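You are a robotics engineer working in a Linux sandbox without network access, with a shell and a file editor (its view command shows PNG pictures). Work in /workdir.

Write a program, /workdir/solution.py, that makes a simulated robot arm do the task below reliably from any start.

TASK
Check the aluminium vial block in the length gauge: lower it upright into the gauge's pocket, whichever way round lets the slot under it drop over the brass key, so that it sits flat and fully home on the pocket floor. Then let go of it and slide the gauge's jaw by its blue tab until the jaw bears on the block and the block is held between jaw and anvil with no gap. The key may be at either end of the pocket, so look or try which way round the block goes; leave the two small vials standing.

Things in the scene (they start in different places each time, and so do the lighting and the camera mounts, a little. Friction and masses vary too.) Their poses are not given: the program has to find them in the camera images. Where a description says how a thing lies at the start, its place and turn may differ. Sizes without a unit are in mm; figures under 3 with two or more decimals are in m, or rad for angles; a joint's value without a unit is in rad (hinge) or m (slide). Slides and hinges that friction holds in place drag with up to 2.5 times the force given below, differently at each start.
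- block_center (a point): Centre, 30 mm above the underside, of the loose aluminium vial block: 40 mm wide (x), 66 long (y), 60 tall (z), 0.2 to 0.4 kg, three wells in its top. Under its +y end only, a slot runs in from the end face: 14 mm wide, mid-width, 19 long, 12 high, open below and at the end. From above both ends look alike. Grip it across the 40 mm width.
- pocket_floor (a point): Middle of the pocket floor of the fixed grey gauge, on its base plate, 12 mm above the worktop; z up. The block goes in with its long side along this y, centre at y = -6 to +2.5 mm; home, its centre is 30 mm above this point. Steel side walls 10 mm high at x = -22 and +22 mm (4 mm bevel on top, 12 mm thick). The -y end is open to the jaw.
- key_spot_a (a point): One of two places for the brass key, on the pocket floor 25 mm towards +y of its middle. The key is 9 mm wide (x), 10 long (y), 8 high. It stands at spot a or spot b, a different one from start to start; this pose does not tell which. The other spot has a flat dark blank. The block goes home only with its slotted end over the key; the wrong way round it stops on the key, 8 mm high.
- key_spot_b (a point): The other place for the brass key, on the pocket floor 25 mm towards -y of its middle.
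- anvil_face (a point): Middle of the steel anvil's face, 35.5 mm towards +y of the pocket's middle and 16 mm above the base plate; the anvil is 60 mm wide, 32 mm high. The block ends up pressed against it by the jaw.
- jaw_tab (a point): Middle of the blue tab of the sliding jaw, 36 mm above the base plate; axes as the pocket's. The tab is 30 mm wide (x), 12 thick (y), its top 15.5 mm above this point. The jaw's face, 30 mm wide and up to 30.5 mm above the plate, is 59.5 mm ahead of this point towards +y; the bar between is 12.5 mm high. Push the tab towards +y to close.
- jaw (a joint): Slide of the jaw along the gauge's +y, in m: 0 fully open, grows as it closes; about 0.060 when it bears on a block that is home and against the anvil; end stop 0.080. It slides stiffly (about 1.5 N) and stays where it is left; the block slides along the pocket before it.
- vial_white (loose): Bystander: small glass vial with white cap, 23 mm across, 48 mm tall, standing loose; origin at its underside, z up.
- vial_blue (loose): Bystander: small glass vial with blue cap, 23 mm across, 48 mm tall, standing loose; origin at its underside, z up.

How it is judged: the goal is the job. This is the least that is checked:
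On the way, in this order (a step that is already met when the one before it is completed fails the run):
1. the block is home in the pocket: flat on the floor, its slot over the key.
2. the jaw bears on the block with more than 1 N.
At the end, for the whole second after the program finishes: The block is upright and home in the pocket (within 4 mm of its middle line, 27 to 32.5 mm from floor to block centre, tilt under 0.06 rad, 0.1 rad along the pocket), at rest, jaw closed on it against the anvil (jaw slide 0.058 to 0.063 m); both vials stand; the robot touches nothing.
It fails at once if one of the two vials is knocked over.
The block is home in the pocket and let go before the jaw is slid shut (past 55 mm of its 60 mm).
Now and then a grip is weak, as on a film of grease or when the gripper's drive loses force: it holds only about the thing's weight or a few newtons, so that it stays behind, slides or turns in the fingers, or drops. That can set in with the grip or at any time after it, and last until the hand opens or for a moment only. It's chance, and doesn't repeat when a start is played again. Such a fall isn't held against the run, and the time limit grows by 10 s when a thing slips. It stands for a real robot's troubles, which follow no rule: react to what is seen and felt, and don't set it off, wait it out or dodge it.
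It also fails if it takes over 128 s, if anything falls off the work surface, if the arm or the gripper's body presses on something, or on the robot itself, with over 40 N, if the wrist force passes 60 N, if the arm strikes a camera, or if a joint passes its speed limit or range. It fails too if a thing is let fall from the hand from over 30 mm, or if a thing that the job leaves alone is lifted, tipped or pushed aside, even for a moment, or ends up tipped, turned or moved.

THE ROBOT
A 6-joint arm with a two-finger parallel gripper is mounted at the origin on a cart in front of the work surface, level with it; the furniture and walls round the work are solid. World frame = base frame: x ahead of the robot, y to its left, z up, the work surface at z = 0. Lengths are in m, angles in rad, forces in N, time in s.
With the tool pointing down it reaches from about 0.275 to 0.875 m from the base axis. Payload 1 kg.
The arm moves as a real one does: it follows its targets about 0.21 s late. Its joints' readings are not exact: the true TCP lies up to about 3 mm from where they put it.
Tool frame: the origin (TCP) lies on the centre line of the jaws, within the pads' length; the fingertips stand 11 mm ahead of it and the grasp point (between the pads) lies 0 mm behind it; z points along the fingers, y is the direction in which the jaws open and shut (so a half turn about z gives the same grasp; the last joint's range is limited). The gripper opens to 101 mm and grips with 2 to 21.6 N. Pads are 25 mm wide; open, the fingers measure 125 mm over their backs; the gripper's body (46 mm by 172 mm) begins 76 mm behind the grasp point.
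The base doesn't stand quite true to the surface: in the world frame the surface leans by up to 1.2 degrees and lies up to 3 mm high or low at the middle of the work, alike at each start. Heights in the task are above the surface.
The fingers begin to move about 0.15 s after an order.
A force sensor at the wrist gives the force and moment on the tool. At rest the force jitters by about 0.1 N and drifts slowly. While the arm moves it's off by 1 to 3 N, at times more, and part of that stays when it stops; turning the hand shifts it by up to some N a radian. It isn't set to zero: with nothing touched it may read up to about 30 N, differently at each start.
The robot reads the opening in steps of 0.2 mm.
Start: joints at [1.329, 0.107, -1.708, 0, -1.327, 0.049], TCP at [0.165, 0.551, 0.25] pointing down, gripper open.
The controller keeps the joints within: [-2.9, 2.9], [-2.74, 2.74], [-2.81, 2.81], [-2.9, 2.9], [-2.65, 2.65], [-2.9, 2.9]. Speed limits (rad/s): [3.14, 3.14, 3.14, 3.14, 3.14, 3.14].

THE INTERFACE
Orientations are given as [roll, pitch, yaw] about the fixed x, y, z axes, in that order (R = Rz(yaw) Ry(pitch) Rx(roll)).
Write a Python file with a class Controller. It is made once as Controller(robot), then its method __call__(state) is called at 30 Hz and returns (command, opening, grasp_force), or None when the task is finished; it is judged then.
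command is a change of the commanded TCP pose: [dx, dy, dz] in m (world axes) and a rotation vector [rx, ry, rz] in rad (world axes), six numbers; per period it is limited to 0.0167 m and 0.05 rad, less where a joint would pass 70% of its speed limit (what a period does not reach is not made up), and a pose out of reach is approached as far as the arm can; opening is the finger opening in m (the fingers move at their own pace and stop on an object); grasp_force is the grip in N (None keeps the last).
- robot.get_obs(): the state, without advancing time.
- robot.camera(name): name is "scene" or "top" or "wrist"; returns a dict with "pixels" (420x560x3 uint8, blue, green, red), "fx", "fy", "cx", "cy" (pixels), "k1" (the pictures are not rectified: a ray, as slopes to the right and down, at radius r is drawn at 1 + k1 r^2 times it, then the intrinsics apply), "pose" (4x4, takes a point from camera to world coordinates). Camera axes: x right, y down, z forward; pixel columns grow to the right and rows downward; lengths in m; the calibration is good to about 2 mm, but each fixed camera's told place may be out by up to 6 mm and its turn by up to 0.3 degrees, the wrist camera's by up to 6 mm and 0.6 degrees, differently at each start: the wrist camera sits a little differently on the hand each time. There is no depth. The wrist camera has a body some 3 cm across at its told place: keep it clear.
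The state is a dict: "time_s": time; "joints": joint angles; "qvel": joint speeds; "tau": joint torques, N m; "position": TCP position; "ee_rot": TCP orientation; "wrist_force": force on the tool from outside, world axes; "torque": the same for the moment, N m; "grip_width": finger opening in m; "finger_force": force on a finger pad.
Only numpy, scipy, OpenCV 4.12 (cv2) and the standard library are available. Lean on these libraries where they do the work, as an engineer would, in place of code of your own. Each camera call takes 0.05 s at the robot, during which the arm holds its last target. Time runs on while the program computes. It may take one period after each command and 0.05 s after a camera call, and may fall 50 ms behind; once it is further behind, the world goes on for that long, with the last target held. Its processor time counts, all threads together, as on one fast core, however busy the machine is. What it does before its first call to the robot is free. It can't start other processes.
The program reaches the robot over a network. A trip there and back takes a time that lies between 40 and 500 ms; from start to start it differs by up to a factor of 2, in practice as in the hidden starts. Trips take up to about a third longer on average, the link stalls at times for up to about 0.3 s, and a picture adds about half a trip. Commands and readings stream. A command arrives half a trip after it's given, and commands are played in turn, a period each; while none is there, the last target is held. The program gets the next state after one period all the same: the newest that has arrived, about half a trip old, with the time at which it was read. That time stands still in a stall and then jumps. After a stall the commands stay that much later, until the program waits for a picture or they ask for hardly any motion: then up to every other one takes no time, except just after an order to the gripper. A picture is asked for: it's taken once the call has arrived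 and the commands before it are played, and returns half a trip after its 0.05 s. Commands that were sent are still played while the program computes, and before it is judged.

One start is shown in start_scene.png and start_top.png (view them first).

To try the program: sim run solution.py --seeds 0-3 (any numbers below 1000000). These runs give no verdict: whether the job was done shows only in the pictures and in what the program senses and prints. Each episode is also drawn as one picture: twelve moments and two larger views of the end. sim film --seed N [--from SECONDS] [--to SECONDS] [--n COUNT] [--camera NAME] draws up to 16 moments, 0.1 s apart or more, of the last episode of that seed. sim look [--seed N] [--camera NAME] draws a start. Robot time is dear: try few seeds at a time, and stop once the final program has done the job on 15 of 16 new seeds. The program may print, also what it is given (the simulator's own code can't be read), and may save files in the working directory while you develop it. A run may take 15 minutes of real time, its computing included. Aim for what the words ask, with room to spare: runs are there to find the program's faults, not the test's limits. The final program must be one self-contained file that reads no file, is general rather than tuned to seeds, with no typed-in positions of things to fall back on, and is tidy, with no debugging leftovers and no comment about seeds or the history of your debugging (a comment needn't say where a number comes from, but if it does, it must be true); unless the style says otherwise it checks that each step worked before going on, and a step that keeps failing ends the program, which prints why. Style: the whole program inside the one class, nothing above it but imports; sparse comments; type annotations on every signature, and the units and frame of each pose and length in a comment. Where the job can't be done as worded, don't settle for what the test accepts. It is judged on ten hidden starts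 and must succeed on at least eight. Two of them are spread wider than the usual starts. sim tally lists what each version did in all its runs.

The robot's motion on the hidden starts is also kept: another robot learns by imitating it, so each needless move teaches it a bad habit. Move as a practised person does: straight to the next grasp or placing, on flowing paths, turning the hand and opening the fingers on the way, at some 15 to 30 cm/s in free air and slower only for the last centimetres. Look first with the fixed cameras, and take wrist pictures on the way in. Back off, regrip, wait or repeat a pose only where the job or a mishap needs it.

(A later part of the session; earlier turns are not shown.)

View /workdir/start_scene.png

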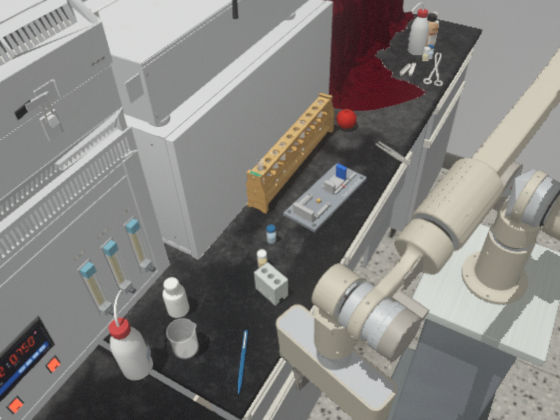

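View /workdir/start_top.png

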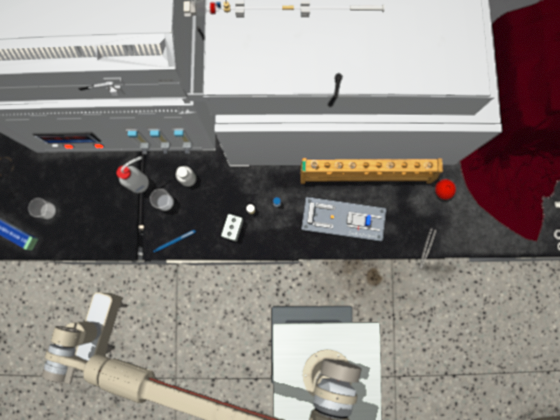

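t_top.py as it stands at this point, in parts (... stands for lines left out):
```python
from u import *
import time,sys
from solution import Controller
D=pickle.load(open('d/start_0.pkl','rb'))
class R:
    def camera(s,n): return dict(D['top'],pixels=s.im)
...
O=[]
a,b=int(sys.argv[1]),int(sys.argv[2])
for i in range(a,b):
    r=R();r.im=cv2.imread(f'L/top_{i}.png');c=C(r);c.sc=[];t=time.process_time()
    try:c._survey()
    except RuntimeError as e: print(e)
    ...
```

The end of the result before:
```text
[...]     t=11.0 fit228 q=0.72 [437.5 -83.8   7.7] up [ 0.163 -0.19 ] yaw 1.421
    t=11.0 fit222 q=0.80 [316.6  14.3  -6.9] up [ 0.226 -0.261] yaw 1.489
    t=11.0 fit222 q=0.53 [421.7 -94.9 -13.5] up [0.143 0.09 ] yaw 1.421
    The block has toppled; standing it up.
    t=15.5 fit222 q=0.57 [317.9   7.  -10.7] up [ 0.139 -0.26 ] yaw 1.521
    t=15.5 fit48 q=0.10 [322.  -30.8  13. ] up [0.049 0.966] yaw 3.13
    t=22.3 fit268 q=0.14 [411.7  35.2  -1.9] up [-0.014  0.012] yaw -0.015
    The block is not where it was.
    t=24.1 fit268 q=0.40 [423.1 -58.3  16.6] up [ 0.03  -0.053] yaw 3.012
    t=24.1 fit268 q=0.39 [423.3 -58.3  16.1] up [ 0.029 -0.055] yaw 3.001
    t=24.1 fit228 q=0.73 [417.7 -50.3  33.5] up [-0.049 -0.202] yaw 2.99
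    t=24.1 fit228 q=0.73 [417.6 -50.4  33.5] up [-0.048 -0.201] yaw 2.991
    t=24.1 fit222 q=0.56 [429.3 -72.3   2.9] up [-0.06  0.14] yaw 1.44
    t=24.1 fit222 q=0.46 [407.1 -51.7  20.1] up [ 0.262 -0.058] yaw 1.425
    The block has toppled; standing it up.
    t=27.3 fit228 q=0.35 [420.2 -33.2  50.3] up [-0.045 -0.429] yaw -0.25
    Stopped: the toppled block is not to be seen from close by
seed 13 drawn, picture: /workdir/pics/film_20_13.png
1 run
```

```bash
cd /workdir; python3 show.py 24258; python3 -c "
import cv2,numpy as np
cv2.imwrite('b.png',np.vstack([cv2.imread('pics/film_19_12.png')[:675],cv2.imread('pics/film_20_13.png')]))"
```

View /workdir/a.png

View /workdir/b.png

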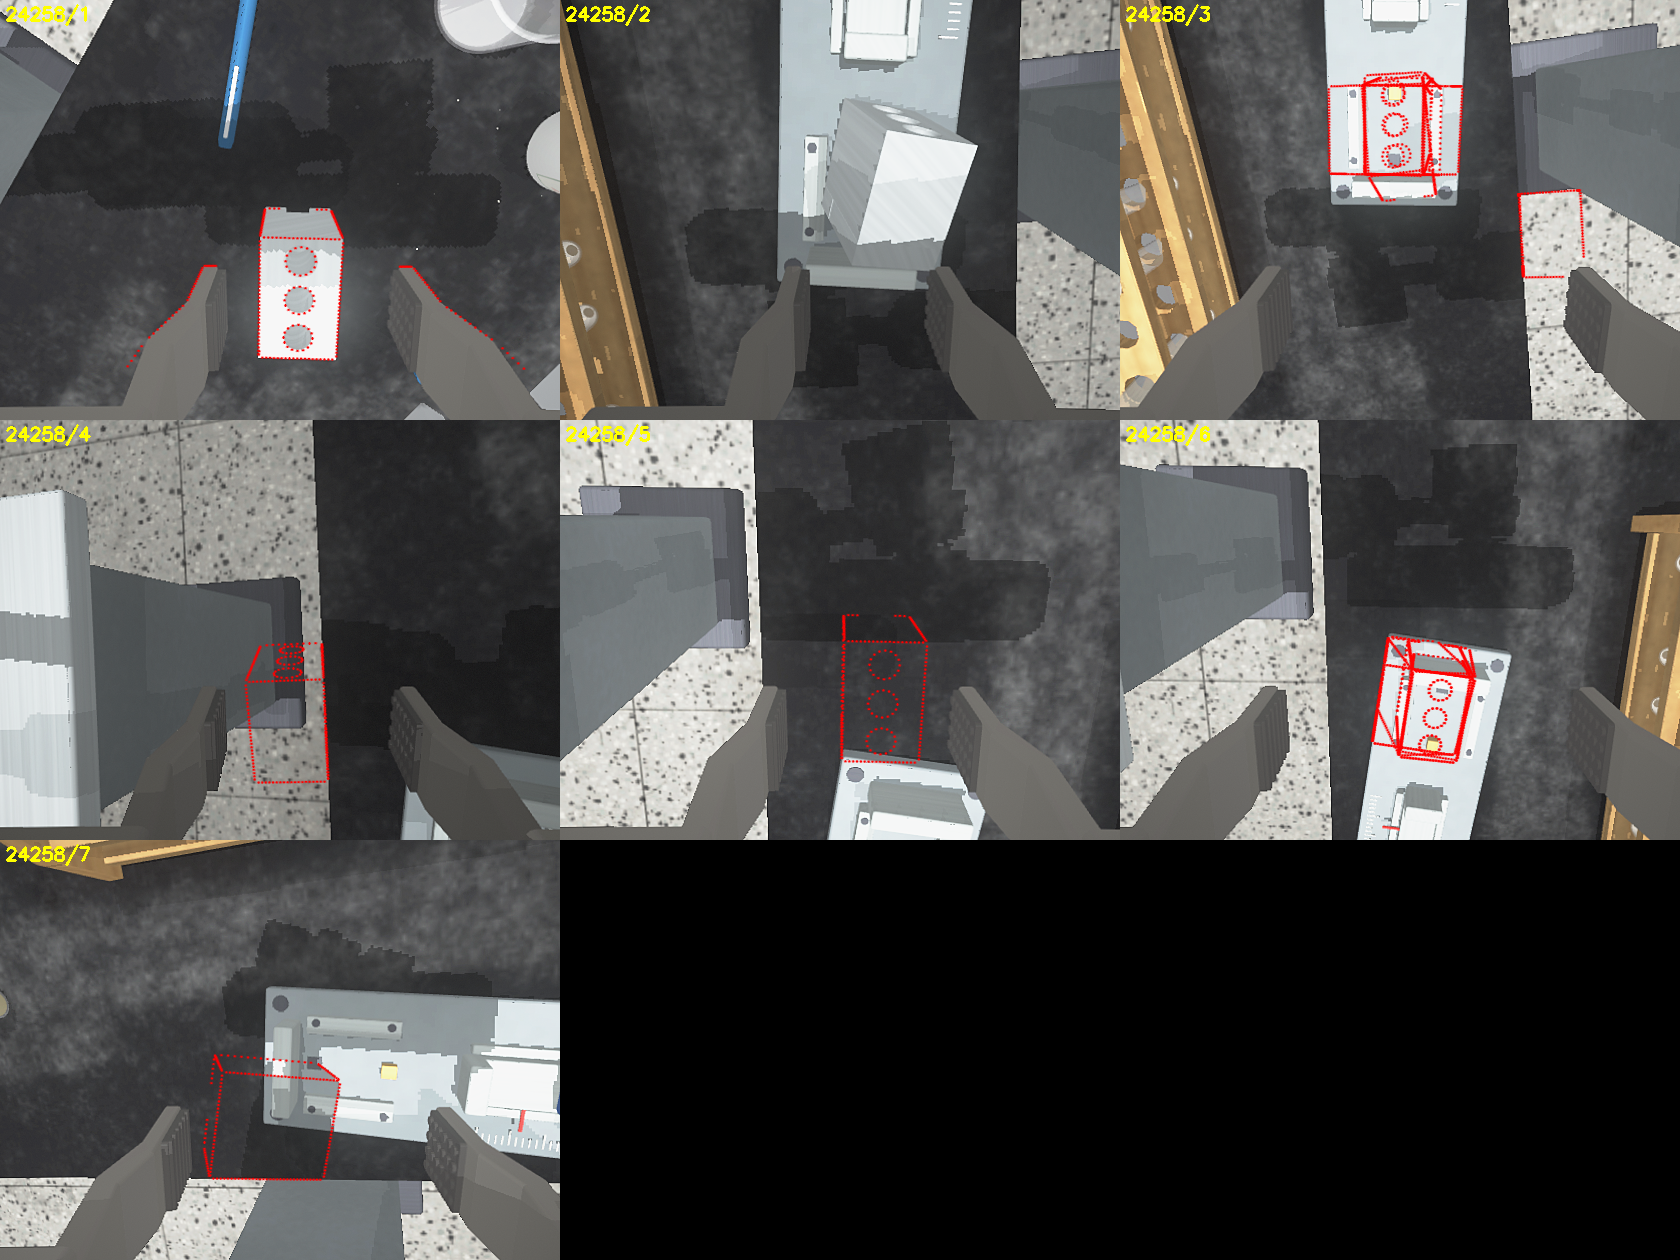

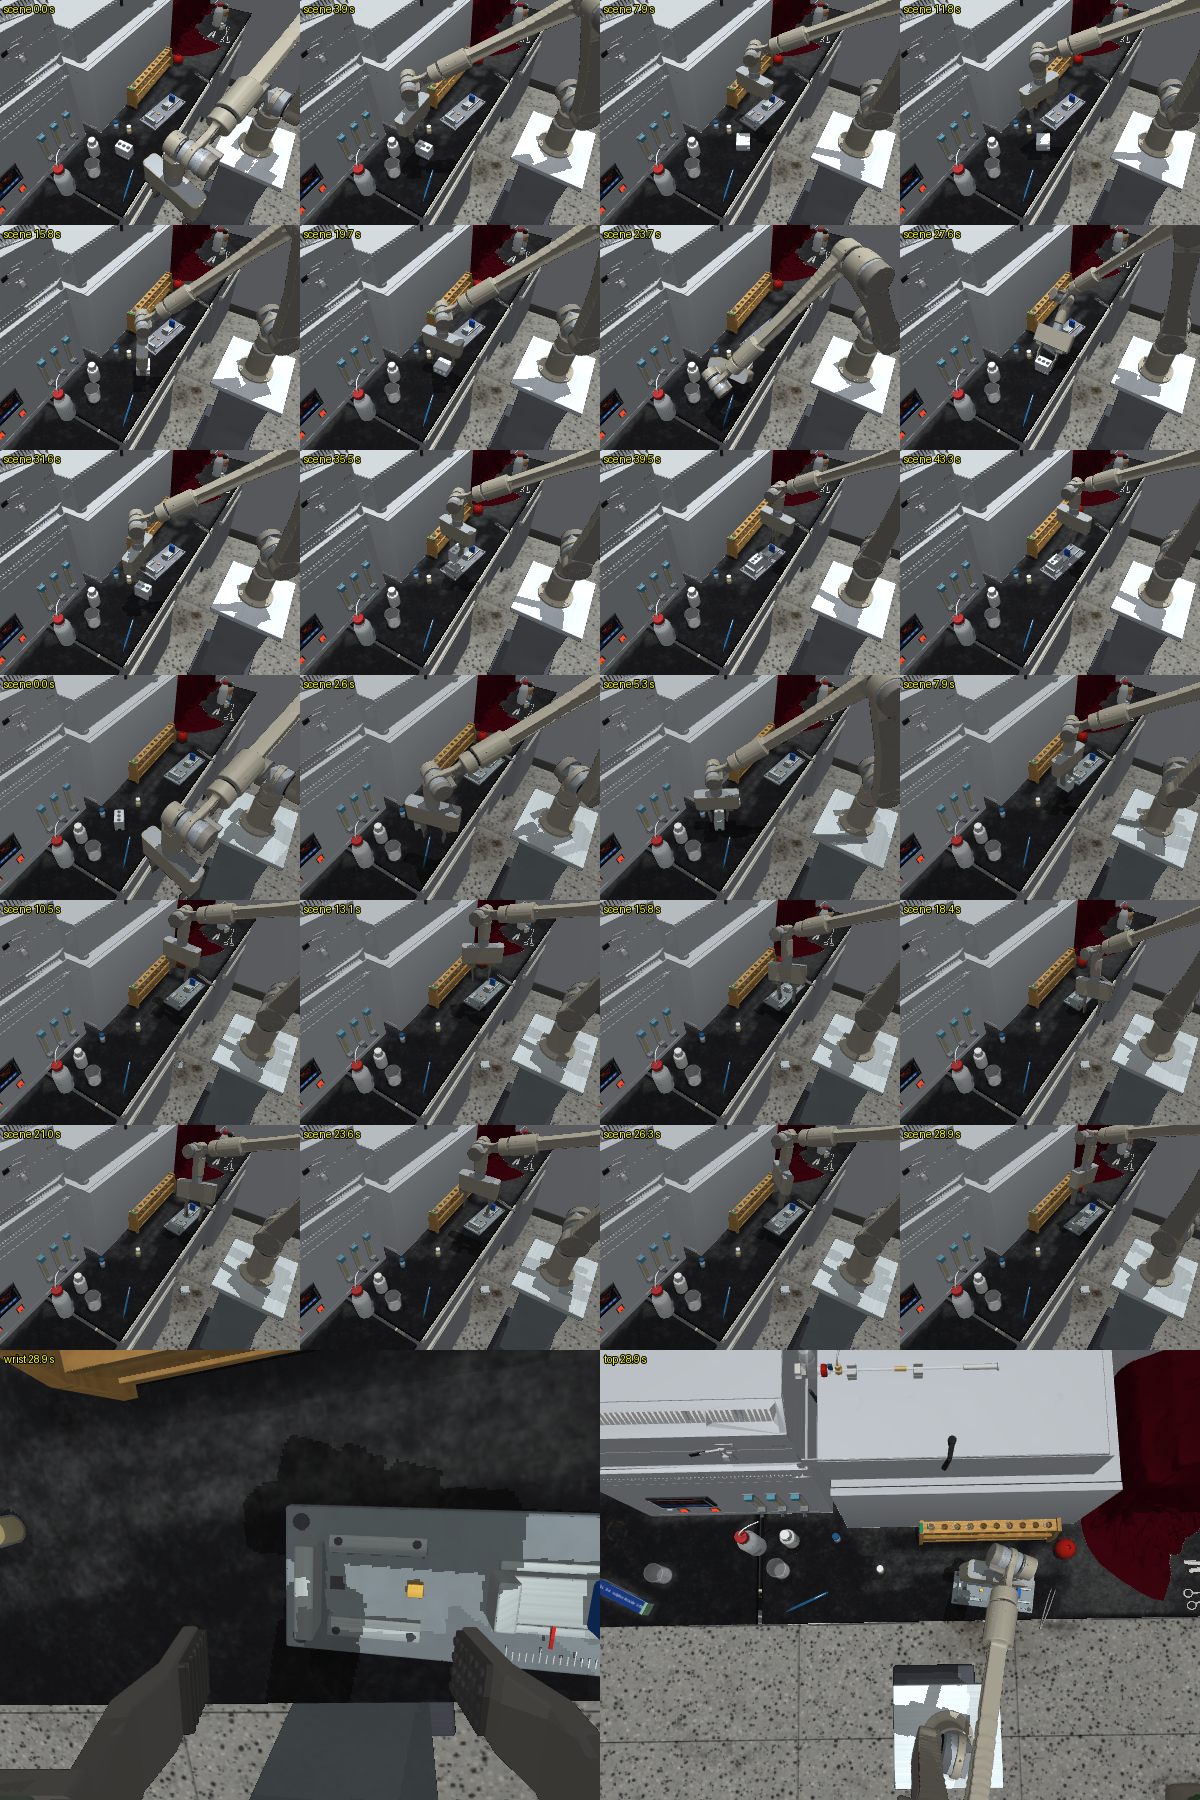

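```bash
cd /workdir; cat > ed.py <<'E'
s=open('solution.py').read()
def rep(a,b):
    global s
    assert s.count(a)==1,(a,s.count(a));s=s.replace(a,b)
rep('''                if quality > best and self._visible(shot, self._apply(fitted, self._patch(*shape.T)), []).all():
                    best, pose, solid = quality, fitted, shape
        if best < 0.65:''','''                margin = quality - (0.7 if shape is self.BLOCK else 0.85)  # a bare box is matched more easily
                if margin > best and self._visible(shot, self._apply(fitted, self._patch(*shape.T)), []).all():
                    best, pose, solid = margin, fitted, shape
        if best == 0:''')
rep("        if quality < 0.55:\n            raise RuntimeError(\"the toppled","        if quality < 0.75:\n            raise RuntimeError(\"the toppled")
rep("onward * min(1.0, 0.04 / np.linalg.norm(onward))","0.04 * onward / max(0.04, np.linalg.norm(onward))")
rep('''        self.first_look = False
        self.block = block if self._on_plate(block[:3, 3], 0.035) else self._slot_forward(shot, block)
''','''        on_worktop = self.first_look or not self._on_plate(block[:3, 3], 0.035)  # where the slot shows dark
        self.block = self._slot_forward(shot, block) if on_worktop else block
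        self.first_look = False
''')
rep("self.BENCH, 0.002, 6, skip_gauge","self.BENCH, 0.0025, 6, skip_gauge")
rep('''                print("The block is home and the jaw is shut on it.")
''','')
rep('''force > 8:
''','''force > 8:
                print(f"The block is home; the jaw stopped on it at {tab_y + 0.15:.4f} m, pushed with {force:.0f} N.")
''')
open('solution.py','w').write(s)
E
python3 ed.py; mkdir -p L; for s in $(seq 36 71); do f=$(sim look --seed $s --camera top | awk '{print $2}'); cp $f L/top_$s.png; done
cat > t_m.py <<'E'
from u import *
import time
from solution import Controller
D=pickle.load(open('d/start_0.pkl','rb'))
class R:
    def camera(s,n): return dict(D['top'],pixels=s.im)
for i in range(72):
    r=R();r.im=cv2.imread(f'L/top_{i}.png');c=Controller(r);t=time.process_time();c._survey();t=time.process_time()-t
    sh=c._shoot('top');a=c._sweep(sh,c._box_top(c.BLOCK),0,c.BENCH,.0025,6,True)[1]
    spots=[c._patch((-.004,.004),(y-.005,y+.005),(.006,.006)) for y in(.025,-.025)];br=[int((c._colours(sh,c.gauge,p)@[-1,0,1]).max()) for p in spots]
    u=proj(sh,c._apply(c.block,np.array([0,0,.05])));cv2.circle(sh['image'],tuple(u.round().astype(int)),18,(35,35,35),-1)
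    b=c._sweep(sh,c._box_top(c.BLOCK),0,c.BENCH,.0025,6,True)[1]
    print(i,f'{t:.2f} {a:.2f}/{b:.2f}',br,end=' | ' if i%4<3 else '\n')
E
python3 t_m.py; python3 t_top.py 36 57 >/dev/null; awk 'length>120' solution.py; cat solution.py
```

View /workdir/a.png

```text
0 0.55 0.80/0.49 [-10, 109] | 1 0.52 0.74/0.48 [-10, 128] | 2 0.51 0.81/0.52 [-6, 124] | 3 0.49 0.69/0.48 [-12, 120]
4 0.48 0.72/0.51 [-17, 106] | 5 0.52 0.66/0.51 [91, -10] | 6 0.53 0.77/0.49 [83, -21] | 7 0.51 0.64/0.55 [-14, 109]
8 0.50 0.67/0.53 [119, -2] | 9 0.53 0.81/0.48 [99, -17] | 10 0.53 0.70/0.42 [-11, 129] | 11 0.47 0.80/0.44 [77, -15]
12 0.51 0.69/0.50 [-16, 92] | 13 0.50 0.71/0.48 [-15, 116] | 14 0.52 0.76/0.42 [130, -9] | 15 0.52 0.71/0.53 [94, -16]
16 0.51 0.81/0.52 [-11, 109] | 17 0.51 0.83/0.46 [116, -5] | 18 0.48 0.79/0.47 [115, -12] | 19 0.49 0.69/0.48 [122, -10]
20 0.50 0.82/0.45 [120, -8] | 21 0.51 0.79/0.52 [116, -18] | 22 0.50 0.73/0.51 [109, -18] | 23 0.51 0.79/0.43 [-6, 130]
24 0.51 0.80/0.52 [-13, 108] | 25 0.51 0.81/0.45 [-6, 124] | 26 0.51 0.68/0.42 [118, -18] | 27 0.51 0.77/0.51 [-12, 115]
28 0.51 0.81/0.50 [-20, 113] | 29 0.54 0.70/0.46 [-6, 131] | 30 0.51 0.81/0.53 [105, -14] | 31 0.53 0.83/0.52 [-10, 101]
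32 0.53 0.68/0.51 [90, -26] | 33 0.53 0.80/0.51 [-22, 102] | 34 0.54 0.75/0.53 [114, -9] | 35 0.54 0.77/0.44 [104, -14]
36 0.50 0.79/0.48 [-12, 108] | 37 0.51 0.69/0.52 [-11, 106] | 38 0.51 0.82/0.52 [120, -19] | 39 0.51 0.77/0.46 [101, -17]
40 0.53 0.77/0.54 [131, -15] | 41 0.52 0.77/0.50 [123, -12] | 42 0.55 0.83/0.49 [-21, 99] | 43 0.55 0.65/0.49 [-4, 118]
44 0.50 0.81/0.45 [-10, 121] | 45 0.50 0.81/0.42 [100, -10] | 46 0.50 0.75/0.47 [-8, 114] | 47 0.52 0.79/0.52 [-17, 113]
48 0.50 0.83/0.45 [127, -4] | 49 0.50 0.72/0.45 [-19, 107] | 50 0.52 0.83/0.52 [-1, 93] | 51 0.49 0.78/0.46 [117, -12]
52 0.53 0.80/0.43 [-5, 126] | 53 0.53 0.76/0.45 [125, -10] | 54 0.51 0.72/0.49 [109, -11] | 55 0.52 0.77/0.50 [110, -11]
56 0.51 0.80/0.45 [-12, 106] | 57 0.50 0.68/0.46 [114, -18] | 58 0.51 0.78/0.40 [112, -12] | 59 0.50 0.74/0.51 [114, -12]
60 0.51 0.79/0.47 [-7, 117] | 61 0.50 0.72/0.52 [117, -20] | 62 0.51 0.75/0.47 [99, -20] | 63 0.50 0.77/0.48 [-13, 105]
64 0.51 0.76/0.53 [99, -17] | 65 0.54 0.78/0.51 [108, -16] | 66 0.53 0.74/0.47 [116, -15] | 67 0.51 0.82/0.49 [-3, 123]
68 0.52 0.83/0.43 [-10, 105] | 69 0.50 0.72/0.47 [-13, 127] | 70 0.49 0.62/0.41 [-11, 107] | 71 0.52 0.74/0.48 [105, -6]
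from collections.abc import Generator
from typing import Any

import cv2
import numpy as np
from scipy.spatial.transform import Rotation


class Controller:
    """Seats the vial block over the gauge's key and slides the jaw shut on it.

    Lengths are in m, angles in rad, forces in N. A pose is a 4x4 matrix that takes a thing's own
    frame to the world frame, unless a comment names another. The block's frame is at the middle of
    its underside, the gauge's at the middle of the pocket floor. A target is a TCP pose as [x, y, z,
    lean about x, lean about y, yaw], world frame. A twist is [shift, rotation vector] in a thing's own
    frame. An outline has rows of [point, tangent], and a solid [low corner, high corner], in that frame.
    """

    Steps = Generator[np.ndarray, None, Any]

    PERIOD = 1 / 30  # s
    START = np.array([0.165, 0.551, 0.25, 0.0, 0.0, 1.28])  # target
    FREE_SPEED, NEAR_SPEED, TOUCH_SPEED = 0.27, 0.11, 0.025  # m/s
    TURN_SPEED = 1.4  # rad/s in yaw, and half of it in lean
    WRIST_RANGE = 2.8  # rad, usable range of the last joint
    HAND_X_LIMIT = 0.626  # m, world: keeps the hand clear of the furniture behind the bench
    # The worktop's plane as a twist of the world frame: the base's lean, measured with the wrist camera.
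    SURFACE = [0.0, 0.0, -0.0044, -0.014, -0.013, 0.0]
    BENCH = (0.29, 0.68, -0.45, 0.66)  # m, world: x and y ranges that are searched
    # Wrist camera as told, pose in the tool frame, m.
    TOLD_MOUNT = np.array([[-0.0012, -0.9650, -0.2622, 0.0692],
                           [1.0000, -0.0009, -0.0013, -0.0058],
                           [0.0010, -0.2622, 0.9650, -0.1363],
                           [0.0, 0.0, 0.0, 1.0]])
    DOWN = np.diag([1.0, -1.0, -1.0, 1.0])  # turns a frame's z from up to down
    HALF_TURN = np.diag([-1.0, -1.0, 1.0, 1.0])

    # Solids of the block, m: upright, and toppled with its top facing along x.
    BLOCK = np.array([[-0.02035, -0.033, 0.0], [0.02035, 0.033, 0.060]])
    ON_SIDE = np.array([[-0.030, -0.033, 0.0], [0.030, 0.033, 0.0407]])
    ON_END = np.array([[-0.030, -0.02035, 0.0], [0.030, 0.02035, 0.066]])
    ANVIL = np.array([[-0.030, 0.0355, 0.0], [0.030, 0.0475, 0.032]])  # solid, m, gauge frame
    PLATE_HEIGHT = 0.012  # m above the worktop
    SEAT_Y = -0.002  # m, gauge frame: where the block's centre is set down
    TAB_SHUT_Y = -0.090  # m, gauge frame: the tab's middle with the jaw on the block
    TAB_TO_TCP = 0.0185  # m, from the tab's middle to the TCP while the fingers push it
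    GRIP_HEIGHT = 0.043  # m, TCP above the block's underside
    LOW_CARRY, HIGH_CARRY = 0.080, 0.118  # m, block's underside above the worktop
    OPEN, SHUT = 0.058, 0.006  # m, finger openings
    GRIP_FORCE = 20.0  # N
    TRIES = 6

    def __init__(self, robot: Any) -> None:
        cv2.setNumThreads(1)
        self.robot = robot
        self.state: dict = {}
        self.target = self.START.copy()
        self.opening = 0.1  # m
        self.mount = self.TOLD_MOUNT.copy()  # wrist camera's pose in the tool frame
        self.first_look = True
        self.rest_force = np.zeros(3)  # N, world: the wrist's reading with nothing touched
        self.block, self.gauge = np.eye(4), np.eye(4)  # poses; the block's +y is its slotted end once seen
        self.in_hand = np.eye(4)  # block's pose in the tool frame
        self.key_side = 1  # sign of the key's y in the gauge frame
        self.tab_y = 0.0  # m, gauge frame
        self.clearance = np.zeros((1, 1), np.float32)  # m to the nearest clutter, on a grid over BENCH
        self.picked_at = np.zeros(3)  # m, world
        self.last_seen = np.zeros(3)  # m, world: where the block was last seen or felt
        self.wells = np.vstack([self._ring([0, y, 0.060], 0.0075, 16) for y in (-0.021, 0, 0.021)])  # block frame
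        self.plate_edges, self.gauge_edges = self._gauge_outlines()
        self.steps = self._job()

    def __call__(self, state: dict) -> tuple[np.ndarray, float, float] | None:
        self.state = state
        if self.opening == 0 and not self._dropped():
            self.last_seen = np.array(state["position"])
        try:
            command = next(self.steps)
        except StopIteration:
            return None
        except RuntimeError as error:
            print(f"Stopped: {error}")
            return None
        return command, self.opening, self.GRIP_FORCE

    # ---- The job ----

    def _job(self) -> Steps:
        self._survey()
        holding = False
        for _ in range(self.TRIES):
            picked = holding or (yield from self._pick())
            if picked:
                yield from self._carry()
                if not self._dropped():
                    yield from self._lower()
                holding = not self._dropped()
            if not holding:
                print("The block slipped out of the hand." if picked else "The block is not where it was.")
                stayed_behind = picked and np.linalg.norm(self.last_seen[:2] - self.picked_at[:2]) < 0.015
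                if stayed_behind:
                    continue
                yield from self._find_dropped()
            if self._is_home():
                yield from self._shut_jaw(holding)
                return
            if holding and self._apply(np.linalg.inv(self.gauge), self.block[:3, 3])[2] > 0.0035:
                print("The block stops above the floor; trying it the other way round.")
                self.key_side *= -1
        raise RuntimeError(f"the block did not go home in {self.TRIES} tries")

    def _survey(self) -> None:
        """Finds the gauge, its key and tab, the block and the clutter with the top camera."""
        shot = self._shoot("top")
        gauge, score = self._sweep(shot, self.plate_edges, self.PLATE_HEIGHT, self.BENCH, 0.004, 5)
        if score < 0.4:
            raise RuntimeError("the gauge is not in the top picture")
        gauge, _ = self._fit(shot, self.plate_edges, gauge, [0.01, 0.01, 1e-4, 1e-4, 1e-4, 0.1], 4)
        ys = np.arange(-0.165, -0.085, 0.001)  # m, gauge frame: the tab's travel
        line = np.column_stack([0 * ys, ys, 0 * ys + 0.048])
        ends = [gauge, gauge @ self._pose([0, -0.122, 0, 0, 0, np.pi])]
        blues = [self._colours(shot, end, line) @ [1, 0, -1] for end in ends]
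        way = int(blues[1].max() > blues[0].max())
        if blues[way].max() < 40:
            raise RuntimeError("the jaw's blue tab is not in the top picture")
        self.gauge = ends[way]
        self.tab_y = float(ys[blues[way] > 0.6 * blues[way].max()].mean())
        spots = [self._patch((-0.004, 0.004), (y - 0.005, y + 0.005), (0.006, 0.006)) for y in (0.025, -0.025)]
        brass = [(self._colours(shot, self.gauge, spot) @ [-1, 0, 1]).max() for spot in spots]
        self.key_side = 1 if brass[0] > brass[1] else -1

        self.block, score = self._sweep(shot, self._box_top(self.BLOCK), 0.0, self.BENCH, 0.0025, 6, skip_gauge=True)
        if score < 0.4:
            raise RuntimeError("the block is not in the top picture")
        self._map_clutter(shot)

    def _pick(self) -> Steps:
        """Goes to the block, looks at it and its end face on the way in, and grips it. False if it isn't there."""
        self.last_seen = self.block[:3, 3].copy()
        grasp, self.opening = self._grasp(may_turn=True)
        above = self._keep_clear(self._to_target(grasp @ self._pose([0.022, 0, -0.087, 0, 0, 0])))
        yield from self._move([(above, self.FREE_SPEED)], blend=0.5)
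        yield from self._hold(0.1)
        shot = self._shoot("wrist")
        if self.first_look:
            self._calibrate_mount(shot)
        block, quality = self._fit_box(shot, self.BLOCK, self.block, self._grid(x=(0.024, 0.0015), y=(0.024, 0.0015)),
                                       [0.005, 0.005, 0.005, 0.01, 0.01, 0.1])
        if quality < 0.6:
            return False
        if self.first_look:  # the top camera is out by about as much at the gauge
            self.gauge[:2, 3] += block[:2, 3] - self.block[:2, 3]
        on_worktop = self.first_look or not self._on_plate(block[:3, 3], 0.035)  # where the slot shows dark
        self.block = self._slot_forward(shot, block) if on_worktop else block
        self.first_look = False

        grasp, self.opening = self._grasp(may_turn=False)
        yield from self._grip(grasp, 0.04)
        self.picked_at = self.target[:3].copy()
        self.in_hand = np.linalg.inv(self._to_pose(self.target)) @ self.block
        self.in_hand[1, 3] = 0.0
        return True

    def _grip(self, grasp: np.ndarray, width: float) -> Steps:
        """Comes in along the fingers to a TCP pose, stopping short if it bumps, and closes on width m."""
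        over = grasp @ self._pose([0, 0, -0.04, 0, 0, 0])
        self.rest_force = np.array(self.state["wrist_force"])
        for target in self._path([(self._to_target(over), 0.18), (self._to_target(grasp), self.NEAR_SPEED)], 0.33):
            if np.linalg.norm(self._contact()) > 15:
                break
            yield self._step(target)
        closing = 0.15 + (self.opening - width) / 0.11  # s
        self.opening = 0.0
        yield from self._hold(closing)

    def _carry(self) -> Steps:
        """Takes the block to above the pocket, slot towards the key; stops as soon as the hand is empty."""
        hover = self._seat_pose(self.LOW_CARRY - self.PLATE_HEIGHT) @ np.linalg.inv(self.in_hand)
        if hover[:3, 0] @ self.gauge[:3, 1] < 0:  # the camera is on the jaw's side: let it see into the pocket
            hover[:3, 3] += 0.02 * self.gauge[:3, 1]
        end = self._to_target(hover)
        way, clear = self._route(self.target[:2], end[:2])
        knots = np.linspace(self.target, end, len(way))
        knots[:, :2] = way
        knots[:-1, 2] = end[2] + (0.0 if clear else self.HIGH_CARRY - self.LOW_CARRY)
        for target in self._path([(self._keep_clear(knot), 0.9 * self.FREE_SPEED) for knot in knots], 0.4):
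            if self._dropped():
                return
            yield self._step(target)
        yield from self._hold(0.1)
        self._measure_held()

    def _lower(self) -> Steps:
        """Lines the block up with the pocket, sets it down and looks at how it sits."""
        tcp = np.linalg.inv(self.in_hand)
        over, near, home = (self._to_target(self._seat_pose(z) @ tcp) for z in (0.042, 0.011, -0.001))
        self.rest_force = np.array(self.state["wrist_force"])
        for target in self._path([(over, 0.14), (near, self.NEAR_SPEED), (home, self.TOUCH_SPEED)], 0.27):
            if self._dropped():
                return
            if self._contact() @ self.gauge[:3, 2] > 10:
                break
            yield self._step(target)
        yield from self._hold(0.2)
        self._measure_held()

    def _shut_jaw(self, holding: bool) -> Steps:
        """Lets go of the block and pushes the tab until the jaw is felt to stop where the block should be."""
        self.opening = self.OPEN
        if holding:
            yield from self._hold(0.27)
        else:
            yield from self._move([(self._over_gauge(-0.06, 0.1), self.FREE_SPEED)])
        for _ in range(3):
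            tab_y, force = yield from self._push_tab()
            if abs(tab_y - self.TAB_SHUT_Y) < 0.0035 and force > 8:
                print(f"The block is home; the jaw stopped on it at {tab_y + 0.15:.4f} m, pushed with {force:.0f} N.")
                return
            self.tab_y = min(tab_y, self.TAB_SHUT_Y)
        raise RuntimeError(f"the jaw stopped {1000 * (self.TAB_SHUT_Y - tab_y):.1f} mm short of the block's place")

    def _push_tab(self) -> Steps:
        """Swings over the tab, pushes it and draws back. Returns its last y (m, gauge frame) and the force (N)."""
        behind = self.tab_y - self.TAB_TO_TCP - 0.013  # m, gauge frame, as are all ys and heights here
        shut = self.TAB_SHUT_Y - self.TAB_TO_TCP
        inward = np.linalg.inv(self.gauge)
        start = min(-0.06, self._apply(inward, self.target[:3])[1])
        stroke = [(start, 0.075, 0.2), (behind - 0.003, 0.075, 0.22), (behind, 0.047, 0.12), (behind, 0.047, 0.12),
                  (shut - 0.007, 0.047, 0.08), (shut + 0.007, 0.047, 0.03), (shut + 0.022, 0.047, 0.01)]
        free = []  # N, readings taken in the air above the tab
        for target in self._path([(self._over_gauge(y, z), speed) for y, z, speed in stroke], 0.2):
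            _, y, z = self._apply(inward, np.array(self.state["position"]))
            if self._apply(inward, target[:3])[1] < -0.06:
                self.opening = self.SHUT
            if z > 0.066:
                free.append(self.state["wrist_force"])
                self.rest_force = np.mean(free[-10:], axis=0)
            elif free and -self._contact() @ self.gauge[:3, 1] > (9 if y > shut - 0.005 else 20):
                break
< truncated lines 258-515 >
...     if quality > 0.5:
            self.in_hand = np.linalg.inv(shot["tcp"]) @ block
        self.block = shot["tcp"] @ self.in_hand
        self._measure_gauge(shot)

    def _fit_box(self, shot: dict, solid: np.ndarray, guess: np.ndarray, twists: np.ndarray,
                 spread: list[float]) -> tuple[np.ndarray, float]:
        """Pose and quality of one of the block's solids, searched over twists about the middle of its upper face."""
        edges, fingers = self._box_edges(solid), self._finger_solids(shot["tcp"])
        top = self._pose([0, 0, solid[1, 2], 0, 0, 0])
        moves = top @ self._pose(twists) @ np.linalg.inv(top)
        rough = self._search(shot, edges, guess, moves, fingers + [(guess, solid)])
        return self._fit(shot, edges, rough, spread, 6, fingers, solid)

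    def _measure_gauge(self, shot: dict) -> None:
        solids = self._finger_solids(shot["tcp"]) + [(self.block, self.BLOCK + [[-0.002], [0.002]])]
        moves = self._pose(self._grid(x=(0.021, 0.0015), y=(0.021, 0.0015)))
        rough = self._search(shot, self.gauge_edges, self.gauge, moves, solids + [(self.gauge, self.ANVIL)])
        gauge, quality = self._fit(shot, self.gauge_edges, rough, [0.004, 0.004, 0.005, 0.005, 0.005, 0.03], 7,
                                   solids, self.ANVIL)
        if quality < 0.45:
            raise RuntimeError("the wrist camera does not see the gauge where it was found")
        self.gauge = gauge

    def _sweep(self, shot: dict, edges: np.ndarray, base: float, area: tuple, cell: float, step_deg: int,
               skip_gauge: bool = False) -> tuple[np.ndarray, float]:
        """Best pose and score of a flat outline whose frame is base m above the worktop; area, cell: m, world."""
        picture, points = self._flatten(shot, base + edges[0, 2], area, cell)
        field = self._edge_field(picture, 0.8, 8.0 if "tcp" not in shot else 3.0)
        field *= self._visible(shot, points.reshape(-1, 3), []).reshape(*points.shape[:2], 1)
        centre = edges[:, :3].mean(axis=0)
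        half = int(np.linalg.norm(edges[:, :2] - centre[:2], axis=1).max() / cell) + 2
        field = cv2.copyMakeBorder(field, half, half, half, half, cv2.BORDER_CONSTANT)
        allowed = ~self._on_plate(points, 0.01) if skip_gauge else np.ones(points.shape[:2], bool)
        best, best_score = np.eye(4), -1.0
        for yaw in np.radians(np.arange(0, 180, step_deg)):
            pose = self._pose(self.SURFACE) @ self._pose([0, 0, 0, 0, 0, yaw])
            cells = np.round((edges[:, :3] - centre) @ pose[:2, :3].T / cell).astype(int) + half
            tangent = edges[:, 3:] @ pose[:2, :3].T
            normal = 2 * np.arctan2(-tangent[:, 1], tangent[:, 0])
            kernel = np.zeros((2 * half + 1, 2 * half + 1, 2), np.float32)
            np.add.at(kernel, (cells[:, 0], cells[:, 1]), np.column_stack([np.cos(normal), np.sin(normal)]))
            scores = cv2.matchTemplate(field, kernel, cv2.TM_CCORR) * allowed / len(edges)
            _, score, _, (column, row) = cv2.minMaxLoc(scores)
            if score > best_score:
                pose[:3, 3] = points[row, column] - pose[:3, :3] @ centre
                best, best_score = pose, score
        return best, best_score

    def _search(self, shot: dict, edges: np.ndarray, pose: np.ndarray, moves: np.ndarray,
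                solids: list) -> np.ndarray:
        """The pose after whichever of the moves (poses in its own frame) best lays the outline on edges."""
        edges = edges[self._visible(shot, self._apply(pose, edges[:, :3]), solids)]
        edges = edges[::max(1, len(edges) // 80)]
        _, normals = self._trace(shot, edges, pose)
        angle = 2 * np.arctan2(normals[:, 1], normals[:, 0])
        poses = pose @ moves
        points = edges[:, :3] @ poses[:, :3, :3].transpose(0, 2, 1) + poses[:, None, :3, 3]
        field = self._sample(shot["field"], self._project(shot, points))
        return poses[np.argmax(field[..., 0] @ np.cos(angle) + field[..., 1] @ np.sin(angle))]

    def _fit(self, shot: dict, edges: np.ndarray, prior: np.ndarray, spread: list[float], reach: int,
             solids: list | None = None, body: np.ndarray | None = None) -> tuple[np.ndarray, float]:
        """Refines a pose, trusted to a twist of spread, on the edges within reach pixels of its outline.

        Returns the pose and the share of the visible outline that lies on an edge.
        """
        twist, quality = np.zeros(6), 0.0
        for radius in (reach, reach, (reach + 2) // 2, (reach + 2) // 2, 2, 2):
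            pose = prior @ self._pose(twist)
            hiding = (solids or []) + ([] if body is None else [(pose, body)])
            seen = edges[self._visible(shot, self._apply(pose, edges[:, :3]), hiding)]
            if len(seen) < 20:
                return prior, 0.0
            pixels, normals = self._trace(shot, seen, pose)
            gaps, found = self._nearest_edges(shot, pixels, normals, radius)
            nudged = [self._project(shot, self._apply(prior @ self._pose(twist + nudge), seen[:, :3]))
                      for nudge in 1e-5 * np.eye(6)]
            slopes = ((np.array(nudged) - pixels) * normals).sum(axis=2).T / 1e-5
            step = np.zeros(6)
            for _ in range(4):
                weights = 2.5 * found / np.sqrt(1 + ((gaps - slopes @ step) / (0.25 * radius)) ** 2)
                step = np.linalg.lstsq(np.vstack([slopes * weights[:, None], np.diag(np.reciprocal(spread))]),
                                       np.r_[gaps * weights, -twist / spread], rcond=None)[0]
            twist = twist + step
            quality = float(np.mean(found & (np.abs(gaps - slopes @ step) < 1.0)))
        return prior @ self._pose(twist), quality

    def _nearest_edges(self, shot: dict, pixels: np.ndarray, normals: np.ndarray,
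                       radius: int) -> tuple[np.ndarray, np.ndarray]:
        """Distance in pixels along each normal to the likeliest edge, and whether there is one."""
        steps = np.arange(-radius - 1, radius + 1.1, 0.5)
        lines = pixels[:, None] + steps[:, None] * normals[:, None]
        along = (normals[:, ::-1] * [1, -1])[:, None]
        profile = sum(self._sample(shot["image"], lines + side * along) for side in (-1, 0, 1)) / 3
        slope = np.linalg.norm(profile[:, 2:] - profile[:, :-2], axis=2) / np.sqrt(3)
        left, middle, right = slope[:, :-2], slope[:, 1:-1], slope[:, 2:]
        peaks = (middle >= left) & (middle > right) & (middle > 2.5)
        likeness = peaks * np.sqrt(np.minimum(middle, 30)) * np.exp(-0.5 * (steps[2:-2] / radius) ** 2)
        pick = np.arange(len(pixels)), likeness.argmax(axis=1)
        bend = np.maximum(2 * middle[pick] - left[pick] - right[pick], 1e-6)
        return steps[2:-2][pick[1]] + np.clip(0.25 * (right[pick] - left[pick]) / bend, -0.5, 0.5), peaks[pick]

    def _visible(self, shot: dict, points: np.ndarray, solids: list) -> np.ndarray:
        """Which points (m, world) are in the picture and not behind one of the (pose, solid) pairs."""
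        pixels = self._project(shot, points)
        visible = ((pixels > 4) & (pixels < [555, 398])).all(axis=1)
        for pose, solid in solids:
            inward = np.linalg.inv(pose)
            eye = self._apply(inward, shot["pose"][:3, 3])
            rays = self._apply(inward, points) - eye + 1e-12
            hits = (solid + [[3e-4], [-3e-4]] - eye)[:, None] / rays
            entry, leave = hits.min(axis=0).max(axis=1), hits.max(axis=0).min(axis=1)
            visible &= ~((entry < leave) & (entry < 1) & (leave > 0))
        return visible

    def _finger_solids(self, tcp: np.ndarray) -> list:
        """(pose, solid) pairs round the fingers at this TCP pose."""
        pad = self.state["grip_width"] / 2  # m, tool frame
        finger = np.array([[-0.014, pad - 0.001, -0.08], [0.014, pad + 0.015, 0.013]])
        return [(tcp, finger), (tcp, np.sort(finger * [1, -1, 1], axis=0))]

    def _trace(self, shot: dict, edges: np.ndarray, pose: np.ndarray) -> tuple[np.ndarray, np.ndarray]:
        """Pixels of an outline at a pose, and its unit normals in the picture."""
        pixels = self._project(shot, self._apply(pose, edges[:, :3]))
        tangents = self._project(shot, self._apply(pose, edges[:, :3] + 1e-4 * edges[:, 3:])) - pixels
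        return pixels, tangents[:, ::-1] * [1, -1] / np.linalg.norm(tangents, axis=1, keepdims=True)

    def _flatten(self, shot: dict, height: float, area: tuple, cell: float) -> tuple[np.ndarray, np.ndarray]:
        """The picture on a grid (rows along x) height m above the worktop, and the grid's points (m, world)."""
        x, y = np.meshgrid(np.arange(area[0], area[1], cell), np.arange(area[2], area[3], cell), indexing="ij")
        points = self._apply(self._pose(self.SURFACE), np.stack([x, y, np.full_like(x, height)], axis=-1))
        return self._sample(shot["image"], self._project(shot, points)), points

    def _colours(self, shot: dict, pose: np.ndarray, points: np.ndarray) -> np.ndarray:
        """Blue, green and red at points (m) given in the frame of pose."""
        return self._sample(shot["image"], self._project(shot, self._apply(pose, points))[None])[0]

    def _project(self, shot: dict, points: np.ndarray) -> np.ndarray:
        """Pixels of points (m, world)."""
        local = self._apply(np.linalg.inv(shot["pose"]), points)
        slopes = local[..., :2] / local[..., 2:]
        slopes *= 1 + shot["k1"] * (slopes[..., :1] ** 2 + slopes[..., 1:] ** 2)
        return slopes * [shot["fx"], shot["fy"]] + [shot["cx"], shot["cy"]]

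    @staticmethod
    def _sample(image: np.ndarray, pixels: np.ndarray) -> np.ndarray:
        return cv2.remap(image, pixels.astype(np.float32), None, cv2.INTER_LINEAR, borderMode=cv2.BORDER_REPLICATE)

    @staticmethod
    def _edge_field(image: np.ndarray, blur: float, knee: float) -> np.ndarray:
        """Cosine and sine of twice the gradient's angle, fading for slopes under knee levels a pixel."""
        smooth = cv2.GaussianBlur(image, (0, 0), blur)
        gx, gy = cv2.Sobel(smooth, -1, 1, 0, scale=0.125), cv2.Sobel(smooth, -1, 0, 1, scale=0.125)
        mean = np.full((1, 3), 1 / 3)
        xx, yy, xy = (cv2.transform(product, mean) for product in (gx * gx, gy * gy, gx * gy))
        total = xx + yy + knee ** 2
        return cv2.merge([(xx - yy) / total, 2 * xy / total])

    # ---- Geometry ----

    def _box_top(self, solid: np.ndarray) -> np.ndarray:
        """Outline of the upper face of one of the block's solids."""
        x, y, z = solid[1]
        rim = self._rectangle(x, -y, y, z, 0.002)
        return np.vstack([rim, self.wells]) if solid is self.BLOCK else rim

    def _box_edges(self, solid: np.ndarray) -> np.ndarray:
        """Outline of one of the block's solids, leaving a gap where the slot may be."""
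        x, y, z = solid[1]
        corner = np.array([[x, y, z], [x, y, 0], [0.009, y, 0]])
        parts = [self._polyline(corner * [i, j, 1], 0.003) for i in (1, -1) for j in (1, -1)]
        parts += [self._polyline(np.array([[i * x, -y, 0], [i * x, y, 0]]), 0.004) for i in (1, -1)]
        return np.vstack([self._box_top(solid), *parts])

    def _gauge_outlines(self) -> tuple[np.ndarray, np.ndarray]:
        """The plate's rim, and that with its screws, walls, rails and anvil (m, gauge frame)."""
        plate = self._rectangle(0.0497, -0.1833, 0.0613, 0.0, 0.003)
        parts = [plate, self._rectangle(0.0296, 0.0355, 0.0475, 0.032, 0.004)]
        for side in (1, -1):
            parts += [self._ring([side * 0.040, y, 0.001], 0.0055, 16) for y in (0.050, -0.172)]
            parts += [self._ring([side * 0.030, y, 0.0112], 0.0027, 12) for y in (0.024, -0.024)]
            wall = np.array([[0.026, 0.030, 0.01], [0.034, 0.030, 0.01], [0.034, -0.030, 0.01], [0.026, -0.030, 0.01]])
            rail = np.array([[0.016, -0.073, 0.008], [0.022, -0.073, 0.008], [0.022, -0.165, 0.008]])
            parts += [self._polyline(wall * [side, 1, 1], 0.004), self._polyline(rail * [side, 1, 1], 0.004)]
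        return plate, np.vstack(parts)

    def _rectangle(self, half_width: float, y0: float, y1: float, z: float, spacing: float) -> np.ndarray:
        corners = [[half_width, y0, z], [half_width, y1, z], [-half_width, y1, z], [-half_width, y0, z]]
        return self._polyline(np.array(corners + corners[:1]), spacing)

    @staticmethod
    def _polyline(corners: np.ndarray, spacing: float) -> np.ndarray:
        rows = []
        for start, span in zip(corners, np.diff(corners, axis=0)):
            length = np.linalg.norm(span)
            shares = np.linspace(0, 1, max(3, round(length / spacing) + 1))[1:-1]
            rows += [np.r_[start + share * span, span / length] for share in shares]
        return np.array(rows)

    @staticmethod
    def _ring(centre: list[float], radius: float, count: int) -> np.ndarray:
        angles = np.linspace(0, 2 * np.pi, count, endpoint=False)
        cos, sin, zero = np.cos(angles), np.sin(angles), np.zeros(count)
        return np.column_stack([centre + radius * np.column_stack([cos, sin, zero]), -sin, cos, zero])

    @staticmethod
    def _patch(xs: tuple, ys: tuple, zs: tuple, count: int = 4) -> np.ndarray:
        """Points spread over a box given by its x, y and z ranges (m)."""
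        return np.stack(np.meshgrid(*(np.linspace(*span, count) for span in (xs, ys, zs))), axis=-1).reshape(-1, 3)

    @staticmethod
    def _grid(**spans: tuple[float, float]) -> np.ndarray:
        """Twists on a grid; each named axis is given as (half range, step)."""
        axes = [np.arange(-spans[name][0], spans[name][0] + 1e-9, spans[name][1]) if name in spans else [0.0]
                for name in ("x", "y", "z", "rx", "ry", "rz")]
        return np.stack(np.meshgrid(*axes), axis=-1).reshape(-1, 6)

    @staticmethod
    def _pose(twists: np.ndarray | list[float]) -> np.ndarray:
        twists = np.asarray(twists, float)
        poses = np.zeros(twists.shape[:-1] + (4, 4))
        poses[..., :3, :3] = Rotation.from_rotvec(twists[..., 3:]).as_matrix()
        poses[..., :3, 3], poses[..., 3, 3] = twists[..., :3], 1.0
        return poses

    @staticmethod
    def _apply(pose: np.ndarray, points: np.ndarray) -> np.ndarray:
        return points @ pose[:3, :3].T + pose[:3, 3]

    def _to_pose(self, target: np.ndarray) -> np.ndarray:
        return self._pose([*target[:5], 0]) @ self._pose([0, 0, 0, 0, 0, target[5]]) @ self.DOWN

    def _to_target(self, pose: np.ndarray) -> np.ndarray:
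        """The target of a TCP pose, its yaw wound so that the last joint is nearest its middle."""
        up = -pose[:3, 2]
        lean = np.cross([0, 0, 1], up) / np.sinc(np.arccos(np.clip(up[2], -1, 1)) / np.pi)
        ahead = Rotation.from_rotvec(-lean).apply(pose[:3, 0])
        bearing = np.arctan2(pose[1, 3], pose[0, 3])
        yaw = bearing + (np.arctan2(ahead[1], ahead[0]) - bearing + np.pi) % (2 * np.pi) - np.pi
        return np.r_[pose[:3, 3], lean[:2], yaw]
```

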